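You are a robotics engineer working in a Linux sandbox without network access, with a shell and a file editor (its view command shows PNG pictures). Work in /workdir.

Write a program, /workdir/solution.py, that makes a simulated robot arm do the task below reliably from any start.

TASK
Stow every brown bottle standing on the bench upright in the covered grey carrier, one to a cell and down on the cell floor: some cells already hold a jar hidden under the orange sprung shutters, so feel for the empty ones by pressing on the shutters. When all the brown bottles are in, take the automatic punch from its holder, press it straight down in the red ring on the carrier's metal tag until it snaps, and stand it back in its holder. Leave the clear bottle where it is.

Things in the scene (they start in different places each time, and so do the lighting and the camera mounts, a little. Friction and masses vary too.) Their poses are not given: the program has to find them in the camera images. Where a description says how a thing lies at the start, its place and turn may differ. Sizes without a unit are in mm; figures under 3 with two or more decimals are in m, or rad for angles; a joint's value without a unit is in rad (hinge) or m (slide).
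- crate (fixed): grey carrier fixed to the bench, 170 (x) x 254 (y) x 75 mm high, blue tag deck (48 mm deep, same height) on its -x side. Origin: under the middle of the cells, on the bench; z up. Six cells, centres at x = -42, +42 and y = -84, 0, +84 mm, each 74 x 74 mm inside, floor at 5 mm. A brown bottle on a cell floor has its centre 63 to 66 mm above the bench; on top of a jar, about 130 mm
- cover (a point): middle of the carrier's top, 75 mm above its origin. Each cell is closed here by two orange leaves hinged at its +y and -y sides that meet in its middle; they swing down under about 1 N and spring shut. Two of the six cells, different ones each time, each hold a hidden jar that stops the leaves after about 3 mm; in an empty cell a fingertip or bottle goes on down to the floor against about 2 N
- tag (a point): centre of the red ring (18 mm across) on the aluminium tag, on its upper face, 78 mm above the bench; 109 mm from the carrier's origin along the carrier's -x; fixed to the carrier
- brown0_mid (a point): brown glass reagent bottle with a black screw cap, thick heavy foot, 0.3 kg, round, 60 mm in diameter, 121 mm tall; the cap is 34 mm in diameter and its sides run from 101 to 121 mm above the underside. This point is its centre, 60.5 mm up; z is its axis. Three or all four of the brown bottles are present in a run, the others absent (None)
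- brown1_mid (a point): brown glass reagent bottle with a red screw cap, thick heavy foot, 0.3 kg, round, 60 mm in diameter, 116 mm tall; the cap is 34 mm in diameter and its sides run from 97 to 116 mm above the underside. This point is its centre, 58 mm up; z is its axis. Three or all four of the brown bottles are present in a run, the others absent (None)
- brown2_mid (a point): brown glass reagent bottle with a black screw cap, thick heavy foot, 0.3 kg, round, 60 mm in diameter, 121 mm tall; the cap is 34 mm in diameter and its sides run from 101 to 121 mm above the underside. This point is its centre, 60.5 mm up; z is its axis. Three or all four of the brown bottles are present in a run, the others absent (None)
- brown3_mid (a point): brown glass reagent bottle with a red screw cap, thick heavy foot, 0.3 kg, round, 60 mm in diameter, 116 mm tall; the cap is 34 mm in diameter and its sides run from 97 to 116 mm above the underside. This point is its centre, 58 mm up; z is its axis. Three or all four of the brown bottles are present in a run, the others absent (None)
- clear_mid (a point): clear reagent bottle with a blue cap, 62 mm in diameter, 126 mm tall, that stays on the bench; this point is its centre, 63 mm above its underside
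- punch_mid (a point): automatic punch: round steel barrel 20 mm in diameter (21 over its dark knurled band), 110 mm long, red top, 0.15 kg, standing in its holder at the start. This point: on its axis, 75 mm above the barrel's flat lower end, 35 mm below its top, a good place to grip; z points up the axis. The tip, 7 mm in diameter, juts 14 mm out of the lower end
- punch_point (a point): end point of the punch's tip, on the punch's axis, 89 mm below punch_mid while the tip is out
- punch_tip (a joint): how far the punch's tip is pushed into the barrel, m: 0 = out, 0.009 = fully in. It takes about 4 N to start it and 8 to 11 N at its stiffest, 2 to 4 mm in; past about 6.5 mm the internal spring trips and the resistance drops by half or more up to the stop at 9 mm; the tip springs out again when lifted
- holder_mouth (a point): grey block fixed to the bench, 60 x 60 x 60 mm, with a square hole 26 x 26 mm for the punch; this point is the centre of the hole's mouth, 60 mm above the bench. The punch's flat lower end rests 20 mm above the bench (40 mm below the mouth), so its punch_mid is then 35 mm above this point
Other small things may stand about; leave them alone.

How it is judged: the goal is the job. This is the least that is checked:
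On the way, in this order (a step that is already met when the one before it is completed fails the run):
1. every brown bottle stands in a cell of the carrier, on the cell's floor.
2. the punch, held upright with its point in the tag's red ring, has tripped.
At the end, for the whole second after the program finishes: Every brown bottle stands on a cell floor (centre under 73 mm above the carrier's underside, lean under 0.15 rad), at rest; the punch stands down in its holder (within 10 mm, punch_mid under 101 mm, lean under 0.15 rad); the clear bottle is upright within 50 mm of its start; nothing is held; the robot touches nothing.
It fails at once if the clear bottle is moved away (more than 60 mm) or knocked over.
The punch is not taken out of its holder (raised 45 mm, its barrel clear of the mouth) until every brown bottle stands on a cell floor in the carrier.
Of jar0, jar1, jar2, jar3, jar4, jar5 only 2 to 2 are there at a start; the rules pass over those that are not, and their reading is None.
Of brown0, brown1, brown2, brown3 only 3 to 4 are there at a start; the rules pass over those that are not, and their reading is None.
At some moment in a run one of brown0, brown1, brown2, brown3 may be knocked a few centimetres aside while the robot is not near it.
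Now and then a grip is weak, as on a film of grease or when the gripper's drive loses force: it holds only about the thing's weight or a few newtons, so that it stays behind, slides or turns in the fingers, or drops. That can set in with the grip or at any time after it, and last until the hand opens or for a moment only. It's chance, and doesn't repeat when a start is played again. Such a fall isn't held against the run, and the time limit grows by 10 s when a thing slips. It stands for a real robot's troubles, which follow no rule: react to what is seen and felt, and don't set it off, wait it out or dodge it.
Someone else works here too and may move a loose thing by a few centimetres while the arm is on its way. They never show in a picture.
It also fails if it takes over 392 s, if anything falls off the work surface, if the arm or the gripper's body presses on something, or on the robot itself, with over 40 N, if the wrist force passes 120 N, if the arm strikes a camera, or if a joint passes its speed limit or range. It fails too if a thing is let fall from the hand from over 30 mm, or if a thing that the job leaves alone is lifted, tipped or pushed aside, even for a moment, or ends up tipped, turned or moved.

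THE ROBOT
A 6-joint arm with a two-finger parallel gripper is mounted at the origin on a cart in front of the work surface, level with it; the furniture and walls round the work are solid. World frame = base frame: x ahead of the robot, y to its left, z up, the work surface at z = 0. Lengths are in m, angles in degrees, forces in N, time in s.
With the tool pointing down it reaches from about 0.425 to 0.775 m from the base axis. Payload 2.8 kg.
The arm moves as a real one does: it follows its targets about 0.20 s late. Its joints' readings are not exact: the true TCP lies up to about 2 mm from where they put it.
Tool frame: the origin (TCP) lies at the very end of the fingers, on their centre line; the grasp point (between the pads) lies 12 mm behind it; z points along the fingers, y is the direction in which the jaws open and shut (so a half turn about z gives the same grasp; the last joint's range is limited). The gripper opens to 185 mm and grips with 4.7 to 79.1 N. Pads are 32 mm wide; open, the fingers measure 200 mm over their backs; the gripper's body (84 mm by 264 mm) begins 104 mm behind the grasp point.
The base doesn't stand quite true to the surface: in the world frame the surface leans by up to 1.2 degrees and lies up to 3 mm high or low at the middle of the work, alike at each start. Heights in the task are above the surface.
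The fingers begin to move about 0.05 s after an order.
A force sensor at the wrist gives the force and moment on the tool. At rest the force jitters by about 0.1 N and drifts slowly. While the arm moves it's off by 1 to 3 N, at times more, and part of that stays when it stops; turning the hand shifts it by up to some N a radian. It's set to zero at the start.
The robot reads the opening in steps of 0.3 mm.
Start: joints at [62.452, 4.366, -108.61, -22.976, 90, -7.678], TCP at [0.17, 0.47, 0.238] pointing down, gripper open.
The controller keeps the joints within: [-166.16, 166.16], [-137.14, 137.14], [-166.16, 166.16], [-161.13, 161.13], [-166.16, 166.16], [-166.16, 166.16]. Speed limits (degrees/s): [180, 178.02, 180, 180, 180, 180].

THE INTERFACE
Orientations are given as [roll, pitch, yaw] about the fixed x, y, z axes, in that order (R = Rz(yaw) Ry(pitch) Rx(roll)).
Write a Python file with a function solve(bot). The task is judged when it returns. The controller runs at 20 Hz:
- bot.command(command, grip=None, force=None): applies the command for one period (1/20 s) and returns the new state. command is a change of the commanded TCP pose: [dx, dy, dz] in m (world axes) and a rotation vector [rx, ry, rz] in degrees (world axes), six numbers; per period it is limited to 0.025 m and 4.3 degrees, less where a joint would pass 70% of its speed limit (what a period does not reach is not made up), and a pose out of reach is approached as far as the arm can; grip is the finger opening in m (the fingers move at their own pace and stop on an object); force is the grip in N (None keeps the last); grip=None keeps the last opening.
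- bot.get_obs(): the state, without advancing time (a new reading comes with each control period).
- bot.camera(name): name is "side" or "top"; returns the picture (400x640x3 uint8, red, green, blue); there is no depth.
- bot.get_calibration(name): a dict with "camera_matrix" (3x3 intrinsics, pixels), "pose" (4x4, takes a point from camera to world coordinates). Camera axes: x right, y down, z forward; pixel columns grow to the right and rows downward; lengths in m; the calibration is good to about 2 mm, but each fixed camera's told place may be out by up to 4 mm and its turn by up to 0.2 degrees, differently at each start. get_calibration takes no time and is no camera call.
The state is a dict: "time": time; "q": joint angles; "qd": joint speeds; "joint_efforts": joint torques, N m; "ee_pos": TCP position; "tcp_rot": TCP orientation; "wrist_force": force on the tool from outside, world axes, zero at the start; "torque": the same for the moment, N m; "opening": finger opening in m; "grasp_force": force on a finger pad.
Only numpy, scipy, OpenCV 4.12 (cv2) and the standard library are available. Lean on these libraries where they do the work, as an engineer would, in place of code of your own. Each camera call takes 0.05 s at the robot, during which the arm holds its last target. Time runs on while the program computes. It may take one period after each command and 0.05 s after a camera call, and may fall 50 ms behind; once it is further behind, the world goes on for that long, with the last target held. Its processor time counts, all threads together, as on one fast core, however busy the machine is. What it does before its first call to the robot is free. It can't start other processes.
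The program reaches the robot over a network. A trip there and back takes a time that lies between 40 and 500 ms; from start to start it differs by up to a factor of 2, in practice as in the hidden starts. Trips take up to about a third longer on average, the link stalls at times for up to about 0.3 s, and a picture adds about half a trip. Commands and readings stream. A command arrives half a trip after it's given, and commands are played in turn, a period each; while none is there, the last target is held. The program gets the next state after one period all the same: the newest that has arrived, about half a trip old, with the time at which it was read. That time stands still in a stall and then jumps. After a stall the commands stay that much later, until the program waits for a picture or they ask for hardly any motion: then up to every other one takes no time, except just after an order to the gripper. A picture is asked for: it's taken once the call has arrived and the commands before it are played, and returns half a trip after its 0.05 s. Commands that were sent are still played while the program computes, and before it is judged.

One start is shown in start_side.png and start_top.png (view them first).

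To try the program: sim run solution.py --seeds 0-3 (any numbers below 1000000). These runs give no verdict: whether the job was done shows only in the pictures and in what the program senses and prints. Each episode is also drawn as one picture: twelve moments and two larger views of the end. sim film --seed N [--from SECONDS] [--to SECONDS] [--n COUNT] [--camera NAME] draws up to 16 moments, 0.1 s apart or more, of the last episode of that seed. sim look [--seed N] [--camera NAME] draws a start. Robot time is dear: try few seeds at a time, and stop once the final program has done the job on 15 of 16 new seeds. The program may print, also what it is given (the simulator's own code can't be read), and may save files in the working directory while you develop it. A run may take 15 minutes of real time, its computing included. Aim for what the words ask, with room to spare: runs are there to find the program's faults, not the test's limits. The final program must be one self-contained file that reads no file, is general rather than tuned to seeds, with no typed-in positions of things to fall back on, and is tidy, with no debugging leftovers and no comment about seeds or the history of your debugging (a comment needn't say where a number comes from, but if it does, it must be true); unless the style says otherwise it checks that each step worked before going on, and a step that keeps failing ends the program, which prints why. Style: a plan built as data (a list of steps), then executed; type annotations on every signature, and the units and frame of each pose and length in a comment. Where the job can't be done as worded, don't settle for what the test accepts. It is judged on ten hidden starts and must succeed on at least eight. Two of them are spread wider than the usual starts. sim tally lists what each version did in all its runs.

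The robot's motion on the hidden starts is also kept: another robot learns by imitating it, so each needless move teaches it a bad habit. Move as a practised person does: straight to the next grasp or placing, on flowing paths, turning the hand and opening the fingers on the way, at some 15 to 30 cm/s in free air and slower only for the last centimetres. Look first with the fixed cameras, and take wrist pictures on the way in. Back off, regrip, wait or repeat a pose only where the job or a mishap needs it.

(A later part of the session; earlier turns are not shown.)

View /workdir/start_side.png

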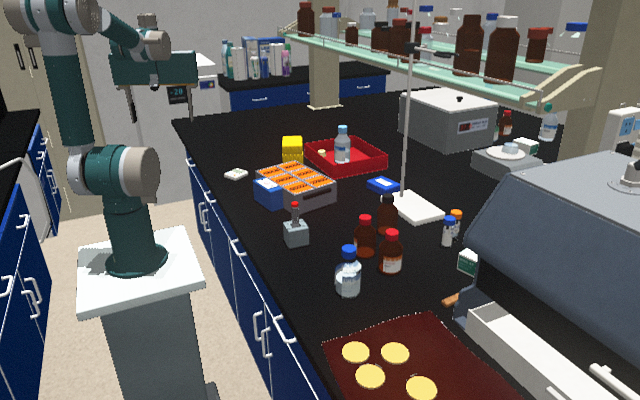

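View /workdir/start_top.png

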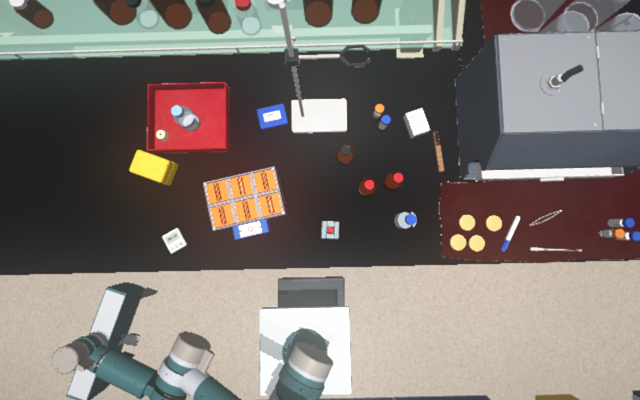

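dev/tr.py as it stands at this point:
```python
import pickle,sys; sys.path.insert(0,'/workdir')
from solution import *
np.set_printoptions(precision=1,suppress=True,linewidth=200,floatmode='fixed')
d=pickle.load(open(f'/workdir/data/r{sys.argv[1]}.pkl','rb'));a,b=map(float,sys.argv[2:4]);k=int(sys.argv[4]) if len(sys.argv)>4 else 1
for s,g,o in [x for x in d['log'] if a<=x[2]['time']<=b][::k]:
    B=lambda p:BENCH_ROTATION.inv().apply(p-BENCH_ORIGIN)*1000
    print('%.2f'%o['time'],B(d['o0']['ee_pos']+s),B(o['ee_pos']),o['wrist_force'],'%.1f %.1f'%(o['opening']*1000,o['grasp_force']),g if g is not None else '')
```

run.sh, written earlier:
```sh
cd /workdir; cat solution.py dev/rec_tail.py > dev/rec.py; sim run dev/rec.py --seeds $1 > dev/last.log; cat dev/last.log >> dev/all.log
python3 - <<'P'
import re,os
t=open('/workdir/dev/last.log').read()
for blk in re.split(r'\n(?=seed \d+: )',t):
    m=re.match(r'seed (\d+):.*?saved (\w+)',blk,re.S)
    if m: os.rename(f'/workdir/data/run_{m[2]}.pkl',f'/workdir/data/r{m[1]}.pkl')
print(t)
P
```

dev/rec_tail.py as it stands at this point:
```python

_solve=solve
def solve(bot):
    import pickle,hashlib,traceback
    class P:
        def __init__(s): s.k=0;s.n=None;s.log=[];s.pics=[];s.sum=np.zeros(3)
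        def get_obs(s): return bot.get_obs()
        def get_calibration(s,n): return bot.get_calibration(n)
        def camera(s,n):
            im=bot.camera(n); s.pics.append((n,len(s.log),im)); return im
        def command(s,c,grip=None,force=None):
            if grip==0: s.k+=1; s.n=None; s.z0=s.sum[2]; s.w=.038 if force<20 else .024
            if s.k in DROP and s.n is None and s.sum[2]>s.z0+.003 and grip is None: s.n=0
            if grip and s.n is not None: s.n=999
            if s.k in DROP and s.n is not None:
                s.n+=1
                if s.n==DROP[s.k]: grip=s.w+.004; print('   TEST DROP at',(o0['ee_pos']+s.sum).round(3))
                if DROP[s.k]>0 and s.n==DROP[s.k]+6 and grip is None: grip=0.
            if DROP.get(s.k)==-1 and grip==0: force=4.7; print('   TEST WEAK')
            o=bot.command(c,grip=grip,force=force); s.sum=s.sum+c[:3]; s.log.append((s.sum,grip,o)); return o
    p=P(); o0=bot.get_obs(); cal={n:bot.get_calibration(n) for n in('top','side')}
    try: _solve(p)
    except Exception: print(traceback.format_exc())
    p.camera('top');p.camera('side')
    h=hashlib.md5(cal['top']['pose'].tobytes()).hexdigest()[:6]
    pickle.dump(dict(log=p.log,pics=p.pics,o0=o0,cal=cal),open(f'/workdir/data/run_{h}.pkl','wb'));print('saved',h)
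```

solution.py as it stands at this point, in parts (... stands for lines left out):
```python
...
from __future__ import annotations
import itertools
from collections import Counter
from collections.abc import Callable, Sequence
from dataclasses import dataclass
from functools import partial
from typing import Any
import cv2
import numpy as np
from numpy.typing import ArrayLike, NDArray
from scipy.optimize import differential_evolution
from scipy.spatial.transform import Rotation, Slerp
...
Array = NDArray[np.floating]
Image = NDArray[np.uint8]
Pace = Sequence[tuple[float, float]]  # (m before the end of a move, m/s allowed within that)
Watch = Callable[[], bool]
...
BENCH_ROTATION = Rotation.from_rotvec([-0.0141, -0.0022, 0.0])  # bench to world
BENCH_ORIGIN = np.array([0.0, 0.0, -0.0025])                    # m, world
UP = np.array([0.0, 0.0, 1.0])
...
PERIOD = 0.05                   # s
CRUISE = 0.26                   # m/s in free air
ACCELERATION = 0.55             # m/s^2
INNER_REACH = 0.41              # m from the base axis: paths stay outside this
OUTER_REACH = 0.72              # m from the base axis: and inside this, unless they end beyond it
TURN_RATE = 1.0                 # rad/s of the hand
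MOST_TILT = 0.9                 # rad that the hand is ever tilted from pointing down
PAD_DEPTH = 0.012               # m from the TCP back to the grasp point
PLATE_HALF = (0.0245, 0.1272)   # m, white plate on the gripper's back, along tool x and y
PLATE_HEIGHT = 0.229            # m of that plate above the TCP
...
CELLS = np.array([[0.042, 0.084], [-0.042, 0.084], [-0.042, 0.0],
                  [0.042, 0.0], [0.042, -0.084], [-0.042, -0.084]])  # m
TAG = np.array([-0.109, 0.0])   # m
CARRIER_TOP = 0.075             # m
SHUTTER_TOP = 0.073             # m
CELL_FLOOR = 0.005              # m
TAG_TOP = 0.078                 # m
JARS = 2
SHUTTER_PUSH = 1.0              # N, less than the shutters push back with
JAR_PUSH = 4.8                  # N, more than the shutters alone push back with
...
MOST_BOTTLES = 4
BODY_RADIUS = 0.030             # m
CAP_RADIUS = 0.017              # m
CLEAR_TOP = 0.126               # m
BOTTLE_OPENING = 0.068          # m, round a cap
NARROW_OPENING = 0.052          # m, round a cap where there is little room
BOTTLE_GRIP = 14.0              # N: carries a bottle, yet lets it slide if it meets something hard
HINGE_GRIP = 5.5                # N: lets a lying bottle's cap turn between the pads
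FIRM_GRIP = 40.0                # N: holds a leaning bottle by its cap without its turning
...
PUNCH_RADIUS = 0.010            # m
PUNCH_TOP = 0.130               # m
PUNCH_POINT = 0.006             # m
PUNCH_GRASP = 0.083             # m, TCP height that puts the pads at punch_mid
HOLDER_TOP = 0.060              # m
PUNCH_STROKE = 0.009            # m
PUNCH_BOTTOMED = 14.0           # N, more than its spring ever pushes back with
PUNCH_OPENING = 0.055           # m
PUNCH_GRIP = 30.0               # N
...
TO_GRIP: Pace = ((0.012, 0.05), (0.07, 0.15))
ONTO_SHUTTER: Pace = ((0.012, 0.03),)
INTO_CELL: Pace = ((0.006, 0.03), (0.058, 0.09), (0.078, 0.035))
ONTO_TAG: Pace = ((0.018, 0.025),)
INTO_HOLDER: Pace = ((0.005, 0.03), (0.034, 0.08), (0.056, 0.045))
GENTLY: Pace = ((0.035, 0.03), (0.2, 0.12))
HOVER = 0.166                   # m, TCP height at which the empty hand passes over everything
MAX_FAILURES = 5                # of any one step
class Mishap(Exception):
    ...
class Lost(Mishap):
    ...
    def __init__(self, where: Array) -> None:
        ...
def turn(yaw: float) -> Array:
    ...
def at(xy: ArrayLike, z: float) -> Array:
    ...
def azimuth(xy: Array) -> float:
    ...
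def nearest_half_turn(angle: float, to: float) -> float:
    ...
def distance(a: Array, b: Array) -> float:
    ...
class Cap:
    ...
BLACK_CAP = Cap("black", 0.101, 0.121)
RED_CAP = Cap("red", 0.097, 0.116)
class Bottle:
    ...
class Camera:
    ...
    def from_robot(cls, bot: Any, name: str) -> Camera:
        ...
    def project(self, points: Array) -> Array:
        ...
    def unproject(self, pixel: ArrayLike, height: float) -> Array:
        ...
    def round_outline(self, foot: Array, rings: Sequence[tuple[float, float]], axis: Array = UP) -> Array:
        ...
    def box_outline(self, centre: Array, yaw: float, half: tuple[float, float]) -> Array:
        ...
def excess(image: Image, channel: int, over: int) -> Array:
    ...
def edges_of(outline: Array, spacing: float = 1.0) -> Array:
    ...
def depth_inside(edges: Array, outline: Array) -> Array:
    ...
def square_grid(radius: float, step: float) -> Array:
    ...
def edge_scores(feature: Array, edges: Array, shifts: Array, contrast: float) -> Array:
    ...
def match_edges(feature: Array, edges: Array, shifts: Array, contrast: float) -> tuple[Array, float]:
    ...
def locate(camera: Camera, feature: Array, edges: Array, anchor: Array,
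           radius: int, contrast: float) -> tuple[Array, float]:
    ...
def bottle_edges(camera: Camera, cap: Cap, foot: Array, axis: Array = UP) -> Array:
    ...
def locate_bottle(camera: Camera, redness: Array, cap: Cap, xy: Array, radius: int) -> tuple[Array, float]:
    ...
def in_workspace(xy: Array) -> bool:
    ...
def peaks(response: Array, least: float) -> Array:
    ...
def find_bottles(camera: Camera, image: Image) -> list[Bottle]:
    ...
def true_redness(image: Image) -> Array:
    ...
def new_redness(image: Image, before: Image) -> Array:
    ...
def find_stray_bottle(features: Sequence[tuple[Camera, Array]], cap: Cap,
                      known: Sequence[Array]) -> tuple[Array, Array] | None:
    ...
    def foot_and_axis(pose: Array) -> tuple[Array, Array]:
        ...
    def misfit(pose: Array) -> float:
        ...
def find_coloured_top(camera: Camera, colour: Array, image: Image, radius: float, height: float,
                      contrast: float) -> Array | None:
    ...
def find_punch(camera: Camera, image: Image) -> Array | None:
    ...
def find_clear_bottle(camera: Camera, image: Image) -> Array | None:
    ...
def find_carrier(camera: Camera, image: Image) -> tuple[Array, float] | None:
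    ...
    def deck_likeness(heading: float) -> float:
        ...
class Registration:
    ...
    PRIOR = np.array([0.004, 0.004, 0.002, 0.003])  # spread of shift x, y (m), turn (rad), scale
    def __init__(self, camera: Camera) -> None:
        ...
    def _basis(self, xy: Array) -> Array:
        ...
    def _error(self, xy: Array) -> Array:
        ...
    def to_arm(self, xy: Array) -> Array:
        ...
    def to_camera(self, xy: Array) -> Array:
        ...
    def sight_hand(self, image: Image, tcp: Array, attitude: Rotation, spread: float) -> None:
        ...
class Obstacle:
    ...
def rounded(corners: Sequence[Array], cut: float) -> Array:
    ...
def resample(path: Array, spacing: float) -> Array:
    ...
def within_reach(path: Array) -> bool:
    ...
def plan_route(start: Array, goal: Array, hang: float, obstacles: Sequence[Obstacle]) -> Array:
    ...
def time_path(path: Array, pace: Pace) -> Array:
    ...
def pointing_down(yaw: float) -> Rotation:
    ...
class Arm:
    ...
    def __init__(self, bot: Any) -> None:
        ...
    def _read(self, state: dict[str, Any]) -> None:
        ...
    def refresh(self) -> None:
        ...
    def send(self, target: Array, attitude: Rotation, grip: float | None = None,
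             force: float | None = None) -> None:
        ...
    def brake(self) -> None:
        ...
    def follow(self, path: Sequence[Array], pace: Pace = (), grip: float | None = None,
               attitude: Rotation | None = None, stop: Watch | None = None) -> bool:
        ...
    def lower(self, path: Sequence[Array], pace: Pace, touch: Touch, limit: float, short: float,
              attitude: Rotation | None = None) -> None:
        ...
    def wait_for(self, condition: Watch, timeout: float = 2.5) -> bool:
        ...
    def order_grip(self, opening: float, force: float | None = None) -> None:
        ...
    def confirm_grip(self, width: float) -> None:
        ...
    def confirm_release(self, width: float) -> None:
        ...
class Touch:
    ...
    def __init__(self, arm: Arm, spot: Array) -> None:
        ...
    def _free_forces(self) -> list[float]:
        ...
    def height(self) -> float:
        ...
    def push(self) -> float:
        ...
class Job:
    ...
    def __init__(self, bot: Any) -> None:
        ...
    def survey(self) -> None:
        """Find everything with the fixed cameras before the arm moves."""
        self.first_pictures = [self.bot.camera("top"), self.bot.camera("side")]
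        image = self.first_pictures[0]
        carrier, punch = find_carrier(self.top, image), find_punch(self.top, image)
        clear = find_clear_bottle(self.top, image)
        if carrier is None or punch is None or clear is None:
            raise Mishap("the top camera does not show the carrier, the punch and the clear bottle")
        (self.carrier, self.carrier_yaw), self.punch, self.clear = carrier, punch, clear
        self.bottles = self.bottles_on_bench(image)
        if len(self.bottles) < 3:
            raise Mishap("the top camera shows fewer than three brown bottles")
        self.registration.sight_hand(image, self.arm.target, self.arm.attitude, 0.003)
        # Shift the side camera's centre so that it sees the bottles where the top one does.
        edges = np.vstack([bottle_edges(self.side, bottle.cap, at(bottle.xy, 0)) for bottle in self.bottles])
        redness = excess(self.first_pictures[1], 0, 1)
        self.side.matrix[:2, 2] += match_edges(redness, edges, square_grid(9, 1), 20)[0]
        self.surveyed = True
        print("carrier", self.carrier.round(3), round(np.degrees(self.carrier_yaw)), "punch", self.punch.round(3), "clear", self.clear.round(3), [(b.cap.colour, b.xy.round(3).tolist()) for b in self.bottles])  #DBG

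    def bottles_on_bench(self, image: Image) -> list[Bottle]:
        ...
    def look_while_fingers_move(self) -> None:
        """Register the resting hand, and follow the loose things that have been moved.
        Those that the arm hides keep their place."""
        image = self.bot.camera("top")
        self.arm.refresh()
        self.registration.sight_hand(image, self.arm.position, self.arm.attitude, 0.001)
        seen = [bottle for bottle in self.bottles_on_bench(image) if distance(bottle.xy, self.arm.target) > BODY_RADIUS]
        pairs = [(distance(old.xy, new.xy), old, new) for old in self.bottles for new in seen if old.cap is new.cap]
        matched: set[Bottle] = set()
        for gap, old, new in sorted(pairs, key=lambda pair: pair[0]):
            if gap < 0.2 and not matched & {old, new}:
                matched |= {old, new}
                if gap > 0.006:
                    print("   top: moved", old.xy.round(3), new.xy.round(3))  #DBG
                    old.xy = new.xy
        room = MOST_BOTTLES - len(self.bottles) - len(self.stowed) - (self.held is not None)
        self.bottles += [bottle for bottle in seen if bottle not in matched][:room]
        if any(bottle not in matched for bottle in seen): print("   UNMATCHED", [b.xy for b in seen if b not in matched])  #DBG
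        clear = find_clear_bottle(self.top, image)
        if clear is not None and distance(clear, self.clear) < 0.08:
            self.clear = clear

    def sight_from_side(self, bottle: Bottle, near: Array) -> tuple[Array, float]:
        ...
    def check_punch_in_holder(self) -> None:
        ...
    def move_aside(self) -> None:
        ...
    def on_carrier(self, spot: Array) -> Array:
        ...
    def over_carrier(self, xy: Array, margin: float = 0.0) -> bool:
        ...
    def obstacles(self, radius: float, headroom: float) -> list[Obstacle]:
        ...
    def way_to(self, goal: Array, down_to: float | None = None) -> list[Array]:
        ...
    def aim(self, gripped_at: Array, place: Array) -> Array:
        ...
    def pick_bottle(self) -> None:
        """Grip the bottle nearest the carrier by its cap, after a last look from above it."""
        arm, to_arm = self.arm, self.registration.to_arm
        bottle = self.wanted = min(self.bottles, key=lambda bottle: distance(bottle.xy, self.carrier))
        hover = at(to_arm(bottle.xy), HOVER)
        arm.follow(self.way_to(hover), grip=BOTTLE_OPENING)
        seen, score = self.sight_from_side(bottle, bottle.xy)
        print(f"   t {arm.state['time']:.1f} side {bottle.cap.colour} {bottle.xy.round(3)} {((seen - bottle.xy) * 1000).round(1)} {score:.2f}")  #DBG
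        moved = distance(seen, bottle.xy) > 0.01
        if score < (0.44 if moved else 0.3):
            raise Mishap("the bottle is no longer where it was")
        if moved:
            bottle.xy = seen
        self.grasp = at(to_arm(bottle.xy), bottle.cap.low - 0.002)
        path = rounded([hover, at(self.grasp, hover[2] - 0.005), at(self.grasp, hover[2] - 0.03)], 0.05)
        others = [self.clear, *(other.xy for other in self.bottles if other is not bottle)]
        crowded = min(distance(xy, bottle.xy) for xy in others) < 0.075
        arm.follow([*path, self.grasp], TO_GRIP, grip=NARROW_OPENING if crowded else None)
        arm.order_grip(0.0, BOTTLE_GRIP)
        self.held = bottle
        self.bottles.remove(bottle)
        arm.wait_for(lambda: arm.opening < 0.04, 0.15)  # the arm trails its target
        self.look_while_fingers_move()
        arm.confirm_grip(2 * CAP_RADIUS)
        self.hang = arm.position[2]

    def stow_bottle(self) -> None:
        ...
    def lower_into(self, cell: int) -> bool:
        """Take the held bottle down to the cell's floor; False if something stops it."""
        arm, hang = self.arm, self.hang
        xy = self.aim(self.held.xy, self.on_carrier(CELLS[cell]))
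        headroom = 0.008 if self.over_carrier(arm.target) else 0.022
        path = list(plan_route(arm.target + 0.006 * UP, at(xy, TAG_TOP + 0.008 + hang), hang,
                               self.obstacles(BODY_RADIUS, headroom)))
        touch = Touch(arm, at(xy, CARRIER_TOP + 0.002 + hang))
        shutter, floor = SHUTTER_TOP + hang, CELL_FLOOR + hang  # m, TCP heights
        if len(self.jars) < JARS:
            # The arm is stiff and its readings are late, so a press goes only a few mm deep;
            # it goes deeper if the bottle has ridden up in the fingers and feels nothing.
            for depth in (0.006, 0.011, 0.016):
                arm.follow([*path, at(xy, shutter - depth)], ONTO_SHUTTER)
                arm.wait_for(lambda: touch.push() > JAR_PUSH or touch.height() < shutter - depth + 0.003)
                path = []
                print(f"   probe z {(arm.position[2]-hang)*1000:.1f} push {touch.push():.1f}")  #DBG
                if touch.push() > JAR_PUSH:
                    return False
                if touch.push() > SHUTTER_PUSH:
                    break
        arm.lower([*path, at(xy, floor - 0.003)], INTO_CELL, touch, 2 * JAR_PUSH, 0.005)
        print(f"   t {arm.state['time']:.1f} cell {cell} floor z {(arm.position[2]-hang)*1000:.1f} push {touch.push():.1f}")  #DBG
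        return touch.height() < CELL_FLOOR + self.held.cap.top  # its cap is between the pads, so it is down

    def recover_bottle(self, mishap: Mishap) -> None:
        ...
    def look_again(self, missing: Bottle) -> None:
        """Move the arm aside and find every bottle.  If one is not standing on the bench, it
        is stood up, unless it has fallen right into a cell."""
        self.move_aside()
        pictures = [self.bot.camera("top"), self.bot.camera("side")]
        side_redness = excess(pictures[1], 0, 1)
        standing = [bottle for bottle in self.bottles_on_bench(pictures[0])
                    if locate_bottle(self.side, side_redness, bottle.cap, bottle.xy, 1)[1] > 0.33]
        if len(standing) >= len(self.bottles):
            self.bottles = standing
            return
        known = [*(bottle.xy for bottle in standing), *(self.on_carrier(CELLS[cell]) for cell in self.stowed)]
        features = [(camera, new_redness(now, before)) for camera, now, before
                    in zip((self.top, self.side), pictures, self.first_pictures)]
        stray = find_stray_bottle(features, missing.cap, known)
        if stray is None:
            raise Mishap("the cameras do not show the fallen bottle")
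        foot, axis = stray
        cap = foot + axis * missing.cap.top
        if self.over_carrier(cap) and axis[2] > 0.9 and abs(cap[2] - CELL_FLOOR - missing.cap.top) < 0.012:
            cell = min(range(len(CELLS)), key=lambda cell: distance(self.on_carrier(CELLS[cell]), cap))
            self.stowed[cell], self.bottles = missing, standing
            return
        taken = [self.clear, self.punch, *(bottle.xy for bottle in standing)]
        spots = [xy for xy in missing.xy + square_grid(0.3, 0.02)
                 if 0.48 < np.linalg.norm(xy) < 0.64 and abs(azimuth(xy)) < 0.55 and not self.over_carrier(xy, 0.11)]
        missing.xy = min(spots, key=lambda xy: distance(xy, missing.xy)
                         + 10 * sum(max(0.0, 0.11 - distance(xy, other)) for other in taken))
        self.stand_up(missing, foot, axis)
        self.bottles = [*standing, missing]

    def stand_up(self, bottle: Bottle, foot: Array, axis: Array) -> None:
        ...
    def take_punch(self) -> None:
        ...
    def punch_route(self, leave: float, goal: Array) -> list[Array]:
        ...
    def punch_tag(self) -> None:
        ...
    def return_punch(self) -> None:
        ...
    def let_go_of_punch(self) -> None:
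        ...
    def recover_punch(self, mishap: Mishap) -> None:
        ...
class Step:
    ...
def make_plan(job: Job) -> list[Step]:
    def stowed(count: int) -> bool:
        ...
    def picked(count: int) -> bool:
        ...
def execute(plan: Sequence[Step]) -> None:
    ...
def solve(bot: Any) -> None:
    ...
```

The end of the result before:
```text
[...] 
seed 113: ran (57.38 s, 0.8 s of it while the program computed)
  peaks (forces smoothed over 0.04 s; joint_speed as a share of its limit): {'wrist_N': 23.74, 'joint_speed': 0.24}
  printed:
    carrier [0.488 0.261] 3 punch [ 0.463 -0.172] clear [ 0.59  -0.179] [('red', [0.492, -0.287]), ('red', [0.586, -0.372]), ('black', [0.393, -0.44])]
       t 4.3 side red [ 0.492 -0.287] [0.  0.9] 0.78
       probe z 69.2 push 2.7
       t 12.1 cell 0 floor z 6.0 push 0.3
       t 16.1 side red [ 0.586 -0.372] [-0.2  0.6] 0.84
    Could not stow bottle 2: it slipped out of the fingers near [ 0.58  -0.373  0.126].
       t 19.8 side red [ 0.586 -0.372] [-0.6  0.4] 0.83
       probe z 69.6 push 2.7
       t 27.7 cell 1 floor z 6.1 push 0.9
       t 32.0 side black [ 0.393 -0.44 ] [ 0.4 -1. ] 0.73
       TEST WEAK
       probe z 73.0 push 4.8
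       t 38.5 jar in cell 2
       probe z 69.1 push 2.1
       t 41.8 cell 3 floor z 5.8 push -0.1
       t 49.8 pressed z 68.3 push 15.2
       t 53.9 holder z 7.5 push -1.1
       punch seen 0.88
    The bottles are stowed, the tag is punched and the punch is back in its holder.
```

```bash
cd /workdir; cat > dev/t10.py <<'E'
import pickle,sys,glob,io,contextlib; sys.path.insert(0,'/workdir')
from solution import *
np.set_printoptions(precision=1,suppress=True,linewidth=200)
class B:
    def __init__(s,c,o,t,sd): s.c,s.o,s.p=c,o,dict(top=t,side=sd)
    def get_calibration(s,n): return {k:v.copy() for k,v in s.c[n].items()}
    def get_obs(s): return s.o
    def camera(s,n): return s.p[n]
def job(b):
    j=Job(b)
    with contextlib.redirect_stdout(io.StringIO()): j.survey()
    return j
E=[]
for f in glob.glob('/workdir/data/s*.pkl'):
    d=pickle.load(open(f,'rb'));j=job(B({n:d[n+'_cal'] for n in('top','side')},d['obs'],d['top'],d['side']))
    for b in j.bottles:
        p,sc=j.sight_from_side(b,b.xy);E.append([*((p-b.xy)@turn(azimuth(b.xy-j.side.pose[:2,3]))*1000),sc])
E=np.array(E);print('along, across',np.percentile(abs(E[:,:2]),[50,90,99,100],axis=0).T,np.sort(E[:,2])[:8].round(2).tolist())
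G=[]
for f in glob.glob('/workdir/data/r*.pkl'):
    d=pickle.load(open(f,'rb'));j=job(B(d['cal'],d['o0'],d['pics'][0][2],d['pics'][1][2]))
    for n,i,im in d['pics'][2:]:
        if n!='top':continue
        tcp=d['log'][i-1][2]['ee_pos'];red=excess(im,0,1)
        for b in j.bottles_on_bench(im):
            g=min(distance(b.xy,o.xy) for o in j.bottles if o.cap is b.cap)*1000
            if distance(b.xy,tcp)>.07: G.append((round(g,1),round(locate_bottle(j.top,red,b.cap,b.xy,1)[1],2),f[-8:-4]))
print(len(G),sorted(g for g in G if 2<g[0]<20))
E
python3 dev/t10.py
```

```text
along, across [[1.  2.5 7.1 9.2]
 [0.7 1.7 2.5 3.1]] [0.34, 0.4, 0.42, 0.45, 0.48, 0.48, 0.48, 0.49]
170 [(2.4, 0.64, 'a/r6'), (3.1, 0.82, 'a/r0'), (3.2, 0.73, 'a/r6'), (4.4, 0.63, 'r107'), (4.5, 0.74, 'a/r6'), (4.5, 0.84, 'a/r7'), (17.8, 0.83, 'r103'), (17.8, 0.83, 'r103'), (17.8, 0.83, 'r103'), (19.6, 0.84, 'a/r2'), (19.6, 0.85, 'a/r2')]
```

```bash
cd /workdir; python3 - <<'E'
exec(open('/workdir/dev/ed.py').read())
between("        room = MOST_BOTTLES","        clear = find_clear_bottle(self.top, image)\n        if clear is not None and d","")
rep("distance(bottle.xy, self.arm.target) > BODY_RADIUS]","distance(bottle.xy, self.arm.target) > 0.055]")
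rep("if gap < 0.2 and","if gap < 0.15 and")
rep('''        moved = distance(seen, bottle.xy) > 0.01
        if score < (0.44 if moved else 0.3):''','''        away, across = np.abs((seen - bottle.xy) @ turn(azimuth(seen - self.side.pose[:2, 3])))
        moved = away > 0.011 or across > 0.0045  # the camera judges distance poorly
        if score < (0.44 if moved else 0.25):''')
rep('''                    if locate_bottle(self.side, side_redness''','''                    if any(distance(bottle.xy, other.xy) < 0.01 for other in self.bottles)
                    or locate_bottle(self.side, side_redness''')
rep("if len(self.jars) < JARS:","if len(self.jars) != JARS:")
rep("plan_route(arm.target + 0.006 * UP,","plan_route(arm.target + 0.018 * UP,")
save()
s=open('/workdir/dev/rec_tail.py').read()
s=s.replace("if grip==0: s.k+=1;","if grip==0: s.k=(s.k+1 if s.k>10 else 11) if force==30 else s.k+1;")
open('/workdir/dev/rec_tail.py','w').write(s)
E
for p in "109 1:76,11:1" "116 11:-1" "124 1:84"; do bash dev/run.sh $p | grep -v "hand \|drawn\|saved\|1 run"; done
```

```text
seed 109: ran (85.88 s, 7.14 s of it while the program computed)
  peaks (forces smoothed over 0.04 s; joint_speed as a share of its limit): {'wrist_N': 57.79, 'joint_speed': 0.28}
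  printed:
    carrier [0.522 0.227] -4 punch [ 0.539 -0.186] clear [ 0.411 -0.333] [('red', [0.403, -0.143]), ('red', [0.57, -0.02]), ('black', [0.496, -0.359])]
       t 3.6 side red [ 0.57 -0.02] [-1.1 -3.9] 0.85
       probe z 73.1 push 12.4
       t 8.5 jar in cell 0
       TEST DROP at [0.497 0.32  0.184]
    Could not stow bottle 1: it slipped out of the fingers near [0.49  0.318 0.176].
       stray -0.78 [ 2.03543e+02  2.20228e+02  9.90000e-02 -0.00000e+00 -6.77000e-01]
       t 33.4 set down 2.6 push 7.1
       t 37.3 side red [ 0.57 -0.02] [ 7.  -2.1] 0.80
       probe z 69.4 push 2.2
       t 43.8 cell 1 floor z 6.7 push 0.5
       t 46.9 side red [ 0.404 -0.143] [1.1 0.3] 0.89
       probe z 69.4 push 2.2
       t 53.2 cell 2 floor z 5.6 push 0.5
       t 56.7 side black [ 0.496 -0.359] [0.1 2.2] 0.75
       probe z 69.8 push 2.1
       t 64.4 cell 3 floor z 5.8 push 0.8
       TEST DROP at [ 0.541 -0.181  0.09 ]
       t 71.7 pressed z 103.6 push 33.2
       t 75.7 holder z 7.6 push 4.1
       punch seen 0.0
    Could not put the punch back: the punch is not standing in its holder.
       punch seen 0.01
    Could not put the punch back: the punch is not standing in its holder.
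       punch seen 0.01
    Could not put the punch back: the punch is not standing in its holder.
       punch seen 0.01
    Could not put the punch back: the punch is not standing in its holder.
       punch seen 0.01
    Could not put the punch back: the punch is not standing in its holder.
    Stopping, as that step has failed 5 times.

seed 116: ran (58.26 s, 0.62 s of it while the program computed)
  peaks (forces smoothed over 0.04 s; joint_speed as a share of its limit): {'wrist_N': 14.25, 'joint_speed': 0.24}; upsets: ['brown1 knocked at 50.4 s']
  printed:
    carrier [0.544 0.292] 11 punch [0.507 0.016] clear [ 0.577 -0.205] [('red', [0.511, -0.127]), ('black', [0.47, -0.242]), ('black', [0.603, -0.376])]
       t 3.7 side red [ 0.511 -0.127] [-0.5 -0.9] 0.75
       probe z 69.9 push 2.8
       t 10.7 cell 0 floor z 6.5 push 0.6
       t 14.4 side black [ 0.47  -0.242] [ 0.3 -0.7] 0.77
       probe z 72.8 push 8.3
       t 20.1 jar in cell 1
       probe z 69.9 push 1.9
       t 23.2 cell 2 floor z 6.7 push -0.5
       t 27.1 side black [ 0.603 -0.376] [ 0.1 -0.1] 0.76
       probe z 69.8 push 2.1
       t 34.8 cell 3 floor z 6.5 push 0.5
       TEST WEAK
       t 44.0 pressed z 66.2 push 11.8
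    Could not punch the tag: the punch did not snap.
       t 46.5 holder z 53.0 push 10.5
       t 47.7 holder z 38.3 push 10.7
       t 49.7 holder z 7.9 push 0.7
       punch seen 0.02
    Could not punch the tag: the punch is not standing in its holder.
       punch seen 0.02
    Could not punch the tag: the punch is not standing in its holder.
       punch seen 0.02
    Could not punch the tag: the punch is not standing in its holder.
       punch seen 0.02
    Could not punch the tag: the punch is not standing in its holder.
    Stopping, as that step has failed 5 times.

seed 124: ran (48.73 s, 0.62 s of it while the program computed)
  peaks (forces smoothed over 0.04 s; joint_speed as a share of its limit): {'wrist_N': 66.68, 'joint_speed': 0.26}; upsets: ['brown3 knocked at 27.4 s']
  printed:
    carrier [0.571 0.185] 6 punch [ 0.47  -0.107] clear [ 0.646 -0.062] [('red', [0.483, -0.381]), ('red', [0.689, -0.149]), ('black', [0.401, -0.313])]
       t 4.1 side red [ 0.689 -0.149] [-0.4 -1. ] 0.88
       probe z 69.7 push 3.0
       TEST DROP at [0.6   0.275 0.139]
       t 10.8 cell 0 floor z 22.1 push 29.7
       t 14.5 side black [ 0.401 -0.313] [1. 0.] 0.76
       probe z 69.8 push 2.4
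       t 21.6 cell 1 floor z 6.5 push 0.4
       t 25.3 side red [ 0.483 -0.381] [-0.8 -0.1] 0.82
       probe z 72.9 push 5.0
       t 30.9 jar in cell 2
       probe z 72.8 push 11.6
       t 32.7 jar in cell 3
       t 35.4 cell 4 floor z 6.9 push 0.3
       t 42.1 pressed z 68.3 push 15.8
       t 45.4 holder z 7.7 push -0.4
       punch seen 0.81
    The bottles are stowed, the tag is punched and the punch is back in its holder.
```

```bash
cd /workdir; python3 dev/tr.py 109 68 76.5 3; echo; python3 dev/tr.py 116 42.3 50.5 3; sim film --seed 109 --from 68.5 --to 77 --n 12; sim film --seed 116 --from 42.5 --to 51 --n 12
```

```text
68.03 [ 541.3 -182.2   83.0] [ 543.1 -183.0  110.6] [ 2.5  1.0 -0.4] 54.9 0.0 
68.18 [ 541.3 -182.2   83.0] [ 542.9 -182.9   97.4] [2.0 1.6 0.1] 54.9 0.0 
68.33 [ 541.3 -182.2   83.0] [ 542.2 -182.2   88.7] [1.9 1.5 0.1] 52.7 0.0 
68.47 [ 541.3 -182.2   83.0] [ 541.8 -181.9   85.2] [ 1.8  1.8 -0.2] 30.0 0.0 
68.61 [ 541.3 -182.2   83.8] [ 542.0 -182.0   84.8] [1.2 1.9 2.0] 19.3 30.0 
68.78 [ 541.3 -182.2   93.8] [ 542.2 -182.0   84.8] [0.8 2.3 5.1] 19.3 30.0 0.028
68.93 [ 541.3 -182.2  116.0] [ 542.2 -182.0   84.8] [0.6 2.4 6.0] 19.3 30.0 
69.08 [ 541.3 -182.2  143.2] [ 542.2 -182.1   84.8] [0.8 2.3 6.1] 19.3 30.0 0.0
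69.24 [ 539.9 -177.5  159.7] [ 537.8 -180.1   86.7] [ 1.4  1.5 -1.6] 27.5 0.0 
69.39 [ 534.5 -159.1  172.2] [ 538.7 -180.7  106.2] [ 2.6  1.2 -0.4] 28.1 0.0 
69.53 [ 524.9 -126.9  181.0] [ 539.5 -181.4  129.9] [ 1.1  1.7 -1.4] 18.1 30.0 
69.68 [514.0 -90.1 185.6] [ 538.4 -180.0  149.9] [ 1.4  0.0 -1.7] 18.1 30.0 
69.83 [503.0 -53.2 187.9] [ 536.0 -167.5  166.2] [ 2.6  1.9 -1.6] 18.1 30.0 
69.97 [492.1 -16.2 190.0] [ 531.0 -142.8  178.7] [ 1.0  2.1 -0.7] 18.1 30.0 
70.12 [481.1  20.8 192.2] [ 520.8 -107.9  184.7] [ 1.0  0.6 -2.0] 18.1 30.0 
70.28 [470.2  57.7 194.3] [509.7 -69.1 188.4] [ 2.1  1.6 -1.1] 18.1 30.0 
70.44 [459.2  94.7 196.4] [498.4 -29.9 190.9] [ 0.3  1.0 -1.6] 18.1 30.0 
70.51 [448.2 131.6 198.6] [493.5 -13.3 191.9] [ 0.9  1.2 -1.8] 18.1 30.0 
70.74 [437.3 168.6 199.6] [476.6  44.5 195.2] [ 1.0  1.4 -2.2] 18.1 30.0 
70.89 [426.7 204.2 196.9] [465.8  81.6 197.3] [ 0.2  1.3 -0.6] 18.1 30.0 
71.03 [419.5 228.7 189.0] [456.2 114.6 199.2] [ 1.9  2.2 -1.3] 18.1 30.0 
71.18 [416.4 238.9 176.7] [442.8 153.3 199.3] [ 0.7  1.4 -2.5] 18.1 30.0 
71.33 [416.2 239.6 162.0] [430.1 188.3 197.6] [ 0.1  1.9 -0.9] 18.1 30.0 
71.47 [416.2 239.6 156.9] [422.6 214.9 192.6] [0.4 0.8 2.2] 18.1 30.0 
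71.62 [416.2 239.6 153.2] [422.3 232.9 186.8] [ 1.7 -0.3  9.3] 18.1 30.2 
71.78 [416.2 239.6 154.7] [427.2 241.6 180.9] [ 4.9  4.8 47.5] 18.4 30.3 
71.94 [416.2 239.6 168.8] [431.3 244.9 178.3] [ 9.3  8.4 59.8] 18.4 30.4 
72.09 [417.8 234.2 188.0] [417.1 239.3 157.0] [-1.4  0.2 -2.9] 18.7 30.0 
72.23 [422.7 217.9 201.0] [415.6 239.2 154.1] [-0.3  1.0 -1.7] 18.7 30.0 
72.38 [431.6 187.7 207.4] [413.9 238.9 160.2] [ 0.2  0.9 -3.4] 18.7 30.0 
72.53 [442.6 150.7 206.6] [415.9 237.7 179.2] [ 0.1  2.0 -1.3] 18.7 30.0 
72.69 [453.5 114.0 202.1] [420.2 224.8 194.7] [ 0.5  2.0 -1.0] 18.7 30.0 
72.83 [464.4  77.2 197.3] [427.3 202.9 202.8] [-0.4  2.3 -0.7] 18.7 30.0 
72.97 [475.3  40.5 192.4] [439.8 170.2 207.8] [1.3 1.2 0.2] 18.7 30.0 
73.14 [486.2   3.8 187.5] [451.0 129.8 205.1] [-0.1  1.8 -2.4] 18.7 30.0 
73.28 [497.0 -32.9 182.6] [461.8  95.3 202.7] [ 1.4  0.4 -1.7] 18.7 30.0 
73.42 [507.9 -69.7 177.8] [470.8  62.6 197.7] [ 0.8  1.3 -2.0] 18.7 30.0 
73.59 [ 518.8 -106.3  172.7] [480.8  20.1 189.1] [ 0.3  1.6 -2.2] 18.7 30.0 
73.73 [ 529.3 -141.8  167.0] [491.5 -14.5 184.8] [ 1.1  2.1 -1.2] 18.7 30.0 
73.88 [ 536.9 -167.4  161.6] [502.0 -49.0 180.2] [ 1.9  2.1 -1.7] 18.7 30.0 
74.04 [ 540.9 -181.0  156.5] [514.3 -89.7 174.7] [ 1.5  1.7 -1.1] 18.7 30.0 
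74.18 [ 541.3 -182.2  144.9] [ 524.3 -123.2  169.6] [ 1.8  1.4 -2.0] 18.7 30.0 
74.34 [ 541.3 -182.2  137.9] [ 533.5 -153.8  163.9] [ 1.5  1.0 -2.0] 18.7 30.0 
74.48 [ 541.3 -182.2  131.2] [ 539.1 -172.1  159.0] [ 2.3  0.9 -1.2] 18.7 30.0 
74.64 [ 541.3 -182.2  124.5] [ 543.3 -180.4  152.0] [2.9 1.8 3.0] 18.7 30.0 
74.78 [ 541.3 -182.2  115.8] [ 543.0 -181.7  143.8] [ 0.4  1.8 -0.4] 18.7 30.0 
74.92 [ 541.3 -182.2  103.9] [ 541.9 -181.7  135.8] [ 0.1  0.8 -0.2] 18.7 30.0 
75.08 [ 541.3 -182.2   93.0] [ 541.8 -181.9  128.2] [-0.1  0.8  0.1] 18.4 30.1 
75.22 [ 541.3 -182.2   88.6] [ 541.9 -182.1  120.7] [0.0 0.4 0.7] 18.4 30.1 
75.38 [ 541.3 -182.2   87.8] [ 541.7 -182.0  109.0] [-0.8  1.0  1.6] 18.4 30.1 
75.53 [ 541.3 -182.2   87.8] [ 541.4 -181.9   98.4] [-0.0  0.8  2.1] 18.4 30.1 
75.68 [ 541.3 -182.2   87.8] [ 541.5 -182.0   91.6] [-0.6  0.8  3.5] 18.4 30.1 
75.83 [ 541.3 -182.2   87.8] [ 541.8 -182.0   89.7] [-0.6  0.7  4.3] 18.4 30.0 
75.98 [ 541.3 -182.2   87.8] [ 541.8 -181.8   89.2] [ 1.9  1.7 -0.1] 20.6 0.0 
76.14 [ 541.3 -182.2   88.6] [ 541.4 -181.3   88.4] [1.5 1.5 0.1] 46.5 0.0 
76.27 [ 541.3 -182.2   97.6] [ 541.4 -181.3   88.3] [1.6 1.6 0.2] 54.3 0.0 
76.44 [ 541.3 -182.2  117.7] [ 541.4 -181.3   88.4] [1.6 1.6 0.3] 54.9 0.0 

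42.35 [437.7 268.8 141.9] [439.9 270.1 145.1] [-1.0 -1.4 10.4] 20.0 4.7 
42.50 [437.7 268.8 141.9] [439.9 270.1 145.1] [-0.9 -1.4 10.5] 20.0 4.7 
42.65 [437.7 268.8 141.9] [439.9 270.1 145.1] [-0.8 -1.5 10.4] 20.0 4.7 
42.80 [437.7 268.8 141.9] [439.9 270.0 145.1] [-0.9 -1.4 10.5] 20.0 4.7 
42.95 [437.7 268.8 141.9] [439.9 270.1 145.2] [-0.9 -1.6 10.5] 20.0 4.7 
43.09 [437.7 268.8 141.9] [439.9 270.0 145.1] [-1.1 -1.3 10.5] 20.0 4.7 
43.23 [437.7 268.8 141.9] [439.9 270.1 145.1] [-1.0 -1.4 10.4] 20.0 4.7 
43.40 [437.7 268.8 141.9] [439.9 270.1 145.1] [-1.0 -1.2 10.4] 20.0 4.7 
43.55 [437.7 268.8 141.9] [439.9 270.1 145.1] [-0.9 -1.2 10.5] 20.0 4.7 
43.63 [437.7 268.8 141.9] [439.9 270.1 145.1] [-1.0 -1.3 10.6] 20.0 4.7 
43.86 [437.7 268.8 141.9] [439.9 270.1 145.2] [-0.9 -1.3 10.5] 20.0 4.7 
44.00 [437.7 268.8 141.9] [439.9 270.1 145.1] [-0.9 -1.3 10.6] 20.0 4.7 
44.12 [437.7 268.8 147.9] [439.9 270.1 145.1] [-1.0 -1.3 10.5] 20.0 4.7 
44.29 [436.5 264.5 157.0] [439.9 270.1 145.1] [-1.0 -1.3 10.5] 20.0 4.7 
44.45 [431.7 247.3 159.8] [437.3 268.8 144.4] [-0.1 -1.4  3.3] 20.0 4.7 
44.60 [423.5 218.2 160.1] [434.9 267.0 151.4] [-0.7  0.1  3.2] 20.0 4.7 
44.74 [413.7 181.1 158.4] [434.8 256.6 160.2] [-0.4  0.0 -0.2] 20.0 4.7 
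44.90 [411.8 143.1 156.2] [425.6 228.9 159.9] [-0.8 -0.9 -1.3] 20.0 4.7 
45.05 [421.5 107.9 154.0] [417.2 195.2 159.2] [-0.7 -0.6 -0.2] 20.0 4.7 
45.20 [442.7  76.2 151.8] [413.1 158.6 157.4] [-2.0 -0.8 -0.3] 20.0 4.7 
45.35 [470.1  49.4 149.6] [418.7 123.2 155.4] [-2.4 -2.5 -2.2] 20.0 4.7 
45.50 [492.2  28.5 146.5] [432.1  90.7 152.5] [-2.1 -1.8 -2.5] 20.0 4.7 
45.65 [505.2  16.2 142.6] [456.3  62.6 150.5] [-1.0 -1.9 -1.3] 20.0 4.7 
45.79 [508.3  13.3 133.1] [479.0  40.6 148.4] [-0.7 -3.1 -0.8] 20.0 4.7 
45.95 [508.3  13.3 124.4] [496.2  23.7 144.3] [-1.8 -2.7 -1.2] 20.0 4.7 
46.10 [508.3  13.3 117.7] [505.3  16.6 137.5] [-1.9 -2.9 -2.0] 20.0 4.7 
46.25 [508.3  13.3 111.0] [510.0  14.7 130.4] [-1.3 -2.4 -0.9] 20.0 4.7 
46.39 [508.3  13.3 103.9] [509.3  14.4 122.4] [-1.7 -2.2 -1.5] 20.0 4.7 
46.55 [508.3  13.3 102.8] [510.9  13.9 117.0] [-3.9 -2.6  9.6] 20.0 4.7 
46.70 [508.3  13.3 116.0] [511.0  13.8 109.9] [-3.9 -2.5  9.3] 20.0 4.7 
46.85 [509.3  13.3 124.1] [509.7  13.9 105.5] [-3.2 -2.5  7.4] 20.0 4.7 
47.00 [511.8  13.3 119.8] [505.0  14.3 107.6] [-2.5 -1.9 -3.3] 20.0 4.7 
47.15 [511.8  13.3 113.2] [509.1  13.8 120.4] [-2.0 -2.3 -0.2] 20.0 4.7 
47.30 [511.8  13.3 106.5] [511.7  13.5 122.8] [-2.0 -2.4 -0.6] 20.0 4.7 
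47.45 [511.8  13.3  95.9] [513.9  13.2 118.8] [-2.0 -2.5  0.2] 20.0 4.7 
47.60 [511.8  13.3  84.1] [513.2  13.3 110.7] [-2.4 -2.0 -1.0] 20.0 4.7 
47.75 [511.8  13.3  78.1] [514.1  13.2 102.3] [-3.8 -3.3  9.5] 20.0 4.7 
47.90 [511.8  13.3  87.7] [514.1  13.3  91.2] [-5.3 -3.0  9.2] 20.0 4.7 
48.05 [511.8  13.3 107.9] [512.1  13.5  81.8] [-6.3 -3.8  6.6] 19.7 4.7 
48.20 [511.8  13.3 121.7] [509.3  13.8  82.2] [-1.4 -2.0 -3.2] 19.7 4.7 
48.33 [506.8  13.3 124.1] [508.3  13.8  93.6] [-1.8 -1.5 -1.0] 19.7 4.7 
48.50 [504.8  13.3 119.3] [510.2  13.3 113.4] [-1.3 -2.0 -0.7] 19.7 4.7 
48.65 [504.8  13.3 112.8] [509.1  13.3 122.0] [-1.7 -1.7 -1.0] 19.7 4.7 
48.79 [504.8  13.3 106.2] [506.7  13.5 122.1] [-2.1 -2.0 -1.6] 19.7 4.7 
48.94 [504.8  13.3  95.5] [505.8  13.7 117.8] [-1.8 -1.9 -1.0] 19.7 4.7 
49.10 [504.8  13.3  83.8] [505.2  13.9 109.7] [-2.1 -1.7 -1.2] 19.7 4.7 
49.25 [504.8  13.3  75.5] [505.3  14.1 100.2] [-1.7 -2.4 -0.9] 19.7 4.7 
49.40 [504.8  13.3  72.1] [504.9  13.9  88.6] [-2.2 -2.6 -1.4] 19.7 4.7 
49.55 [504.8  13.3  72.1] [504.5  13.8  78.9] [-0.7 -1.8 -1.2] 19.7 4.7 
49.69 [504.8  13.3  72.1] [505.2  13.9  75.0] [-0.6 -1.7 -0.3] 19.7 4.7 
49.85 [504.8  13.3  72.1] [505.4  13.9  73.7] [-0.1 -1.6  0.1] 19.7 4.7 
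49.99 [504.8  13.3  72.1] [505.1  13.8  73.2] [-1.9 -2.1 -0.2] 27.5 0.0 
50.15 [504.8  13.3  74.7] [504.8  13.9  72.9] [-1.6 -1.8  0.1] 52.1 0.0 
50.29 [504.8  13.3  88.1] [505.0  13.8  72.9] [-1.8 -2.1  0.2] 54.9 0.0 
50.44 [504.8  13.3 113.2] [504.3  13.9  72.9] [-1.2 -2.3 -0.1] 54.9 0.0 
picture: /workdir/pics/part_4_109.png
picture: /workdir/pics/part_5_116.png
```

View /workdir/pics/part_5_116.png

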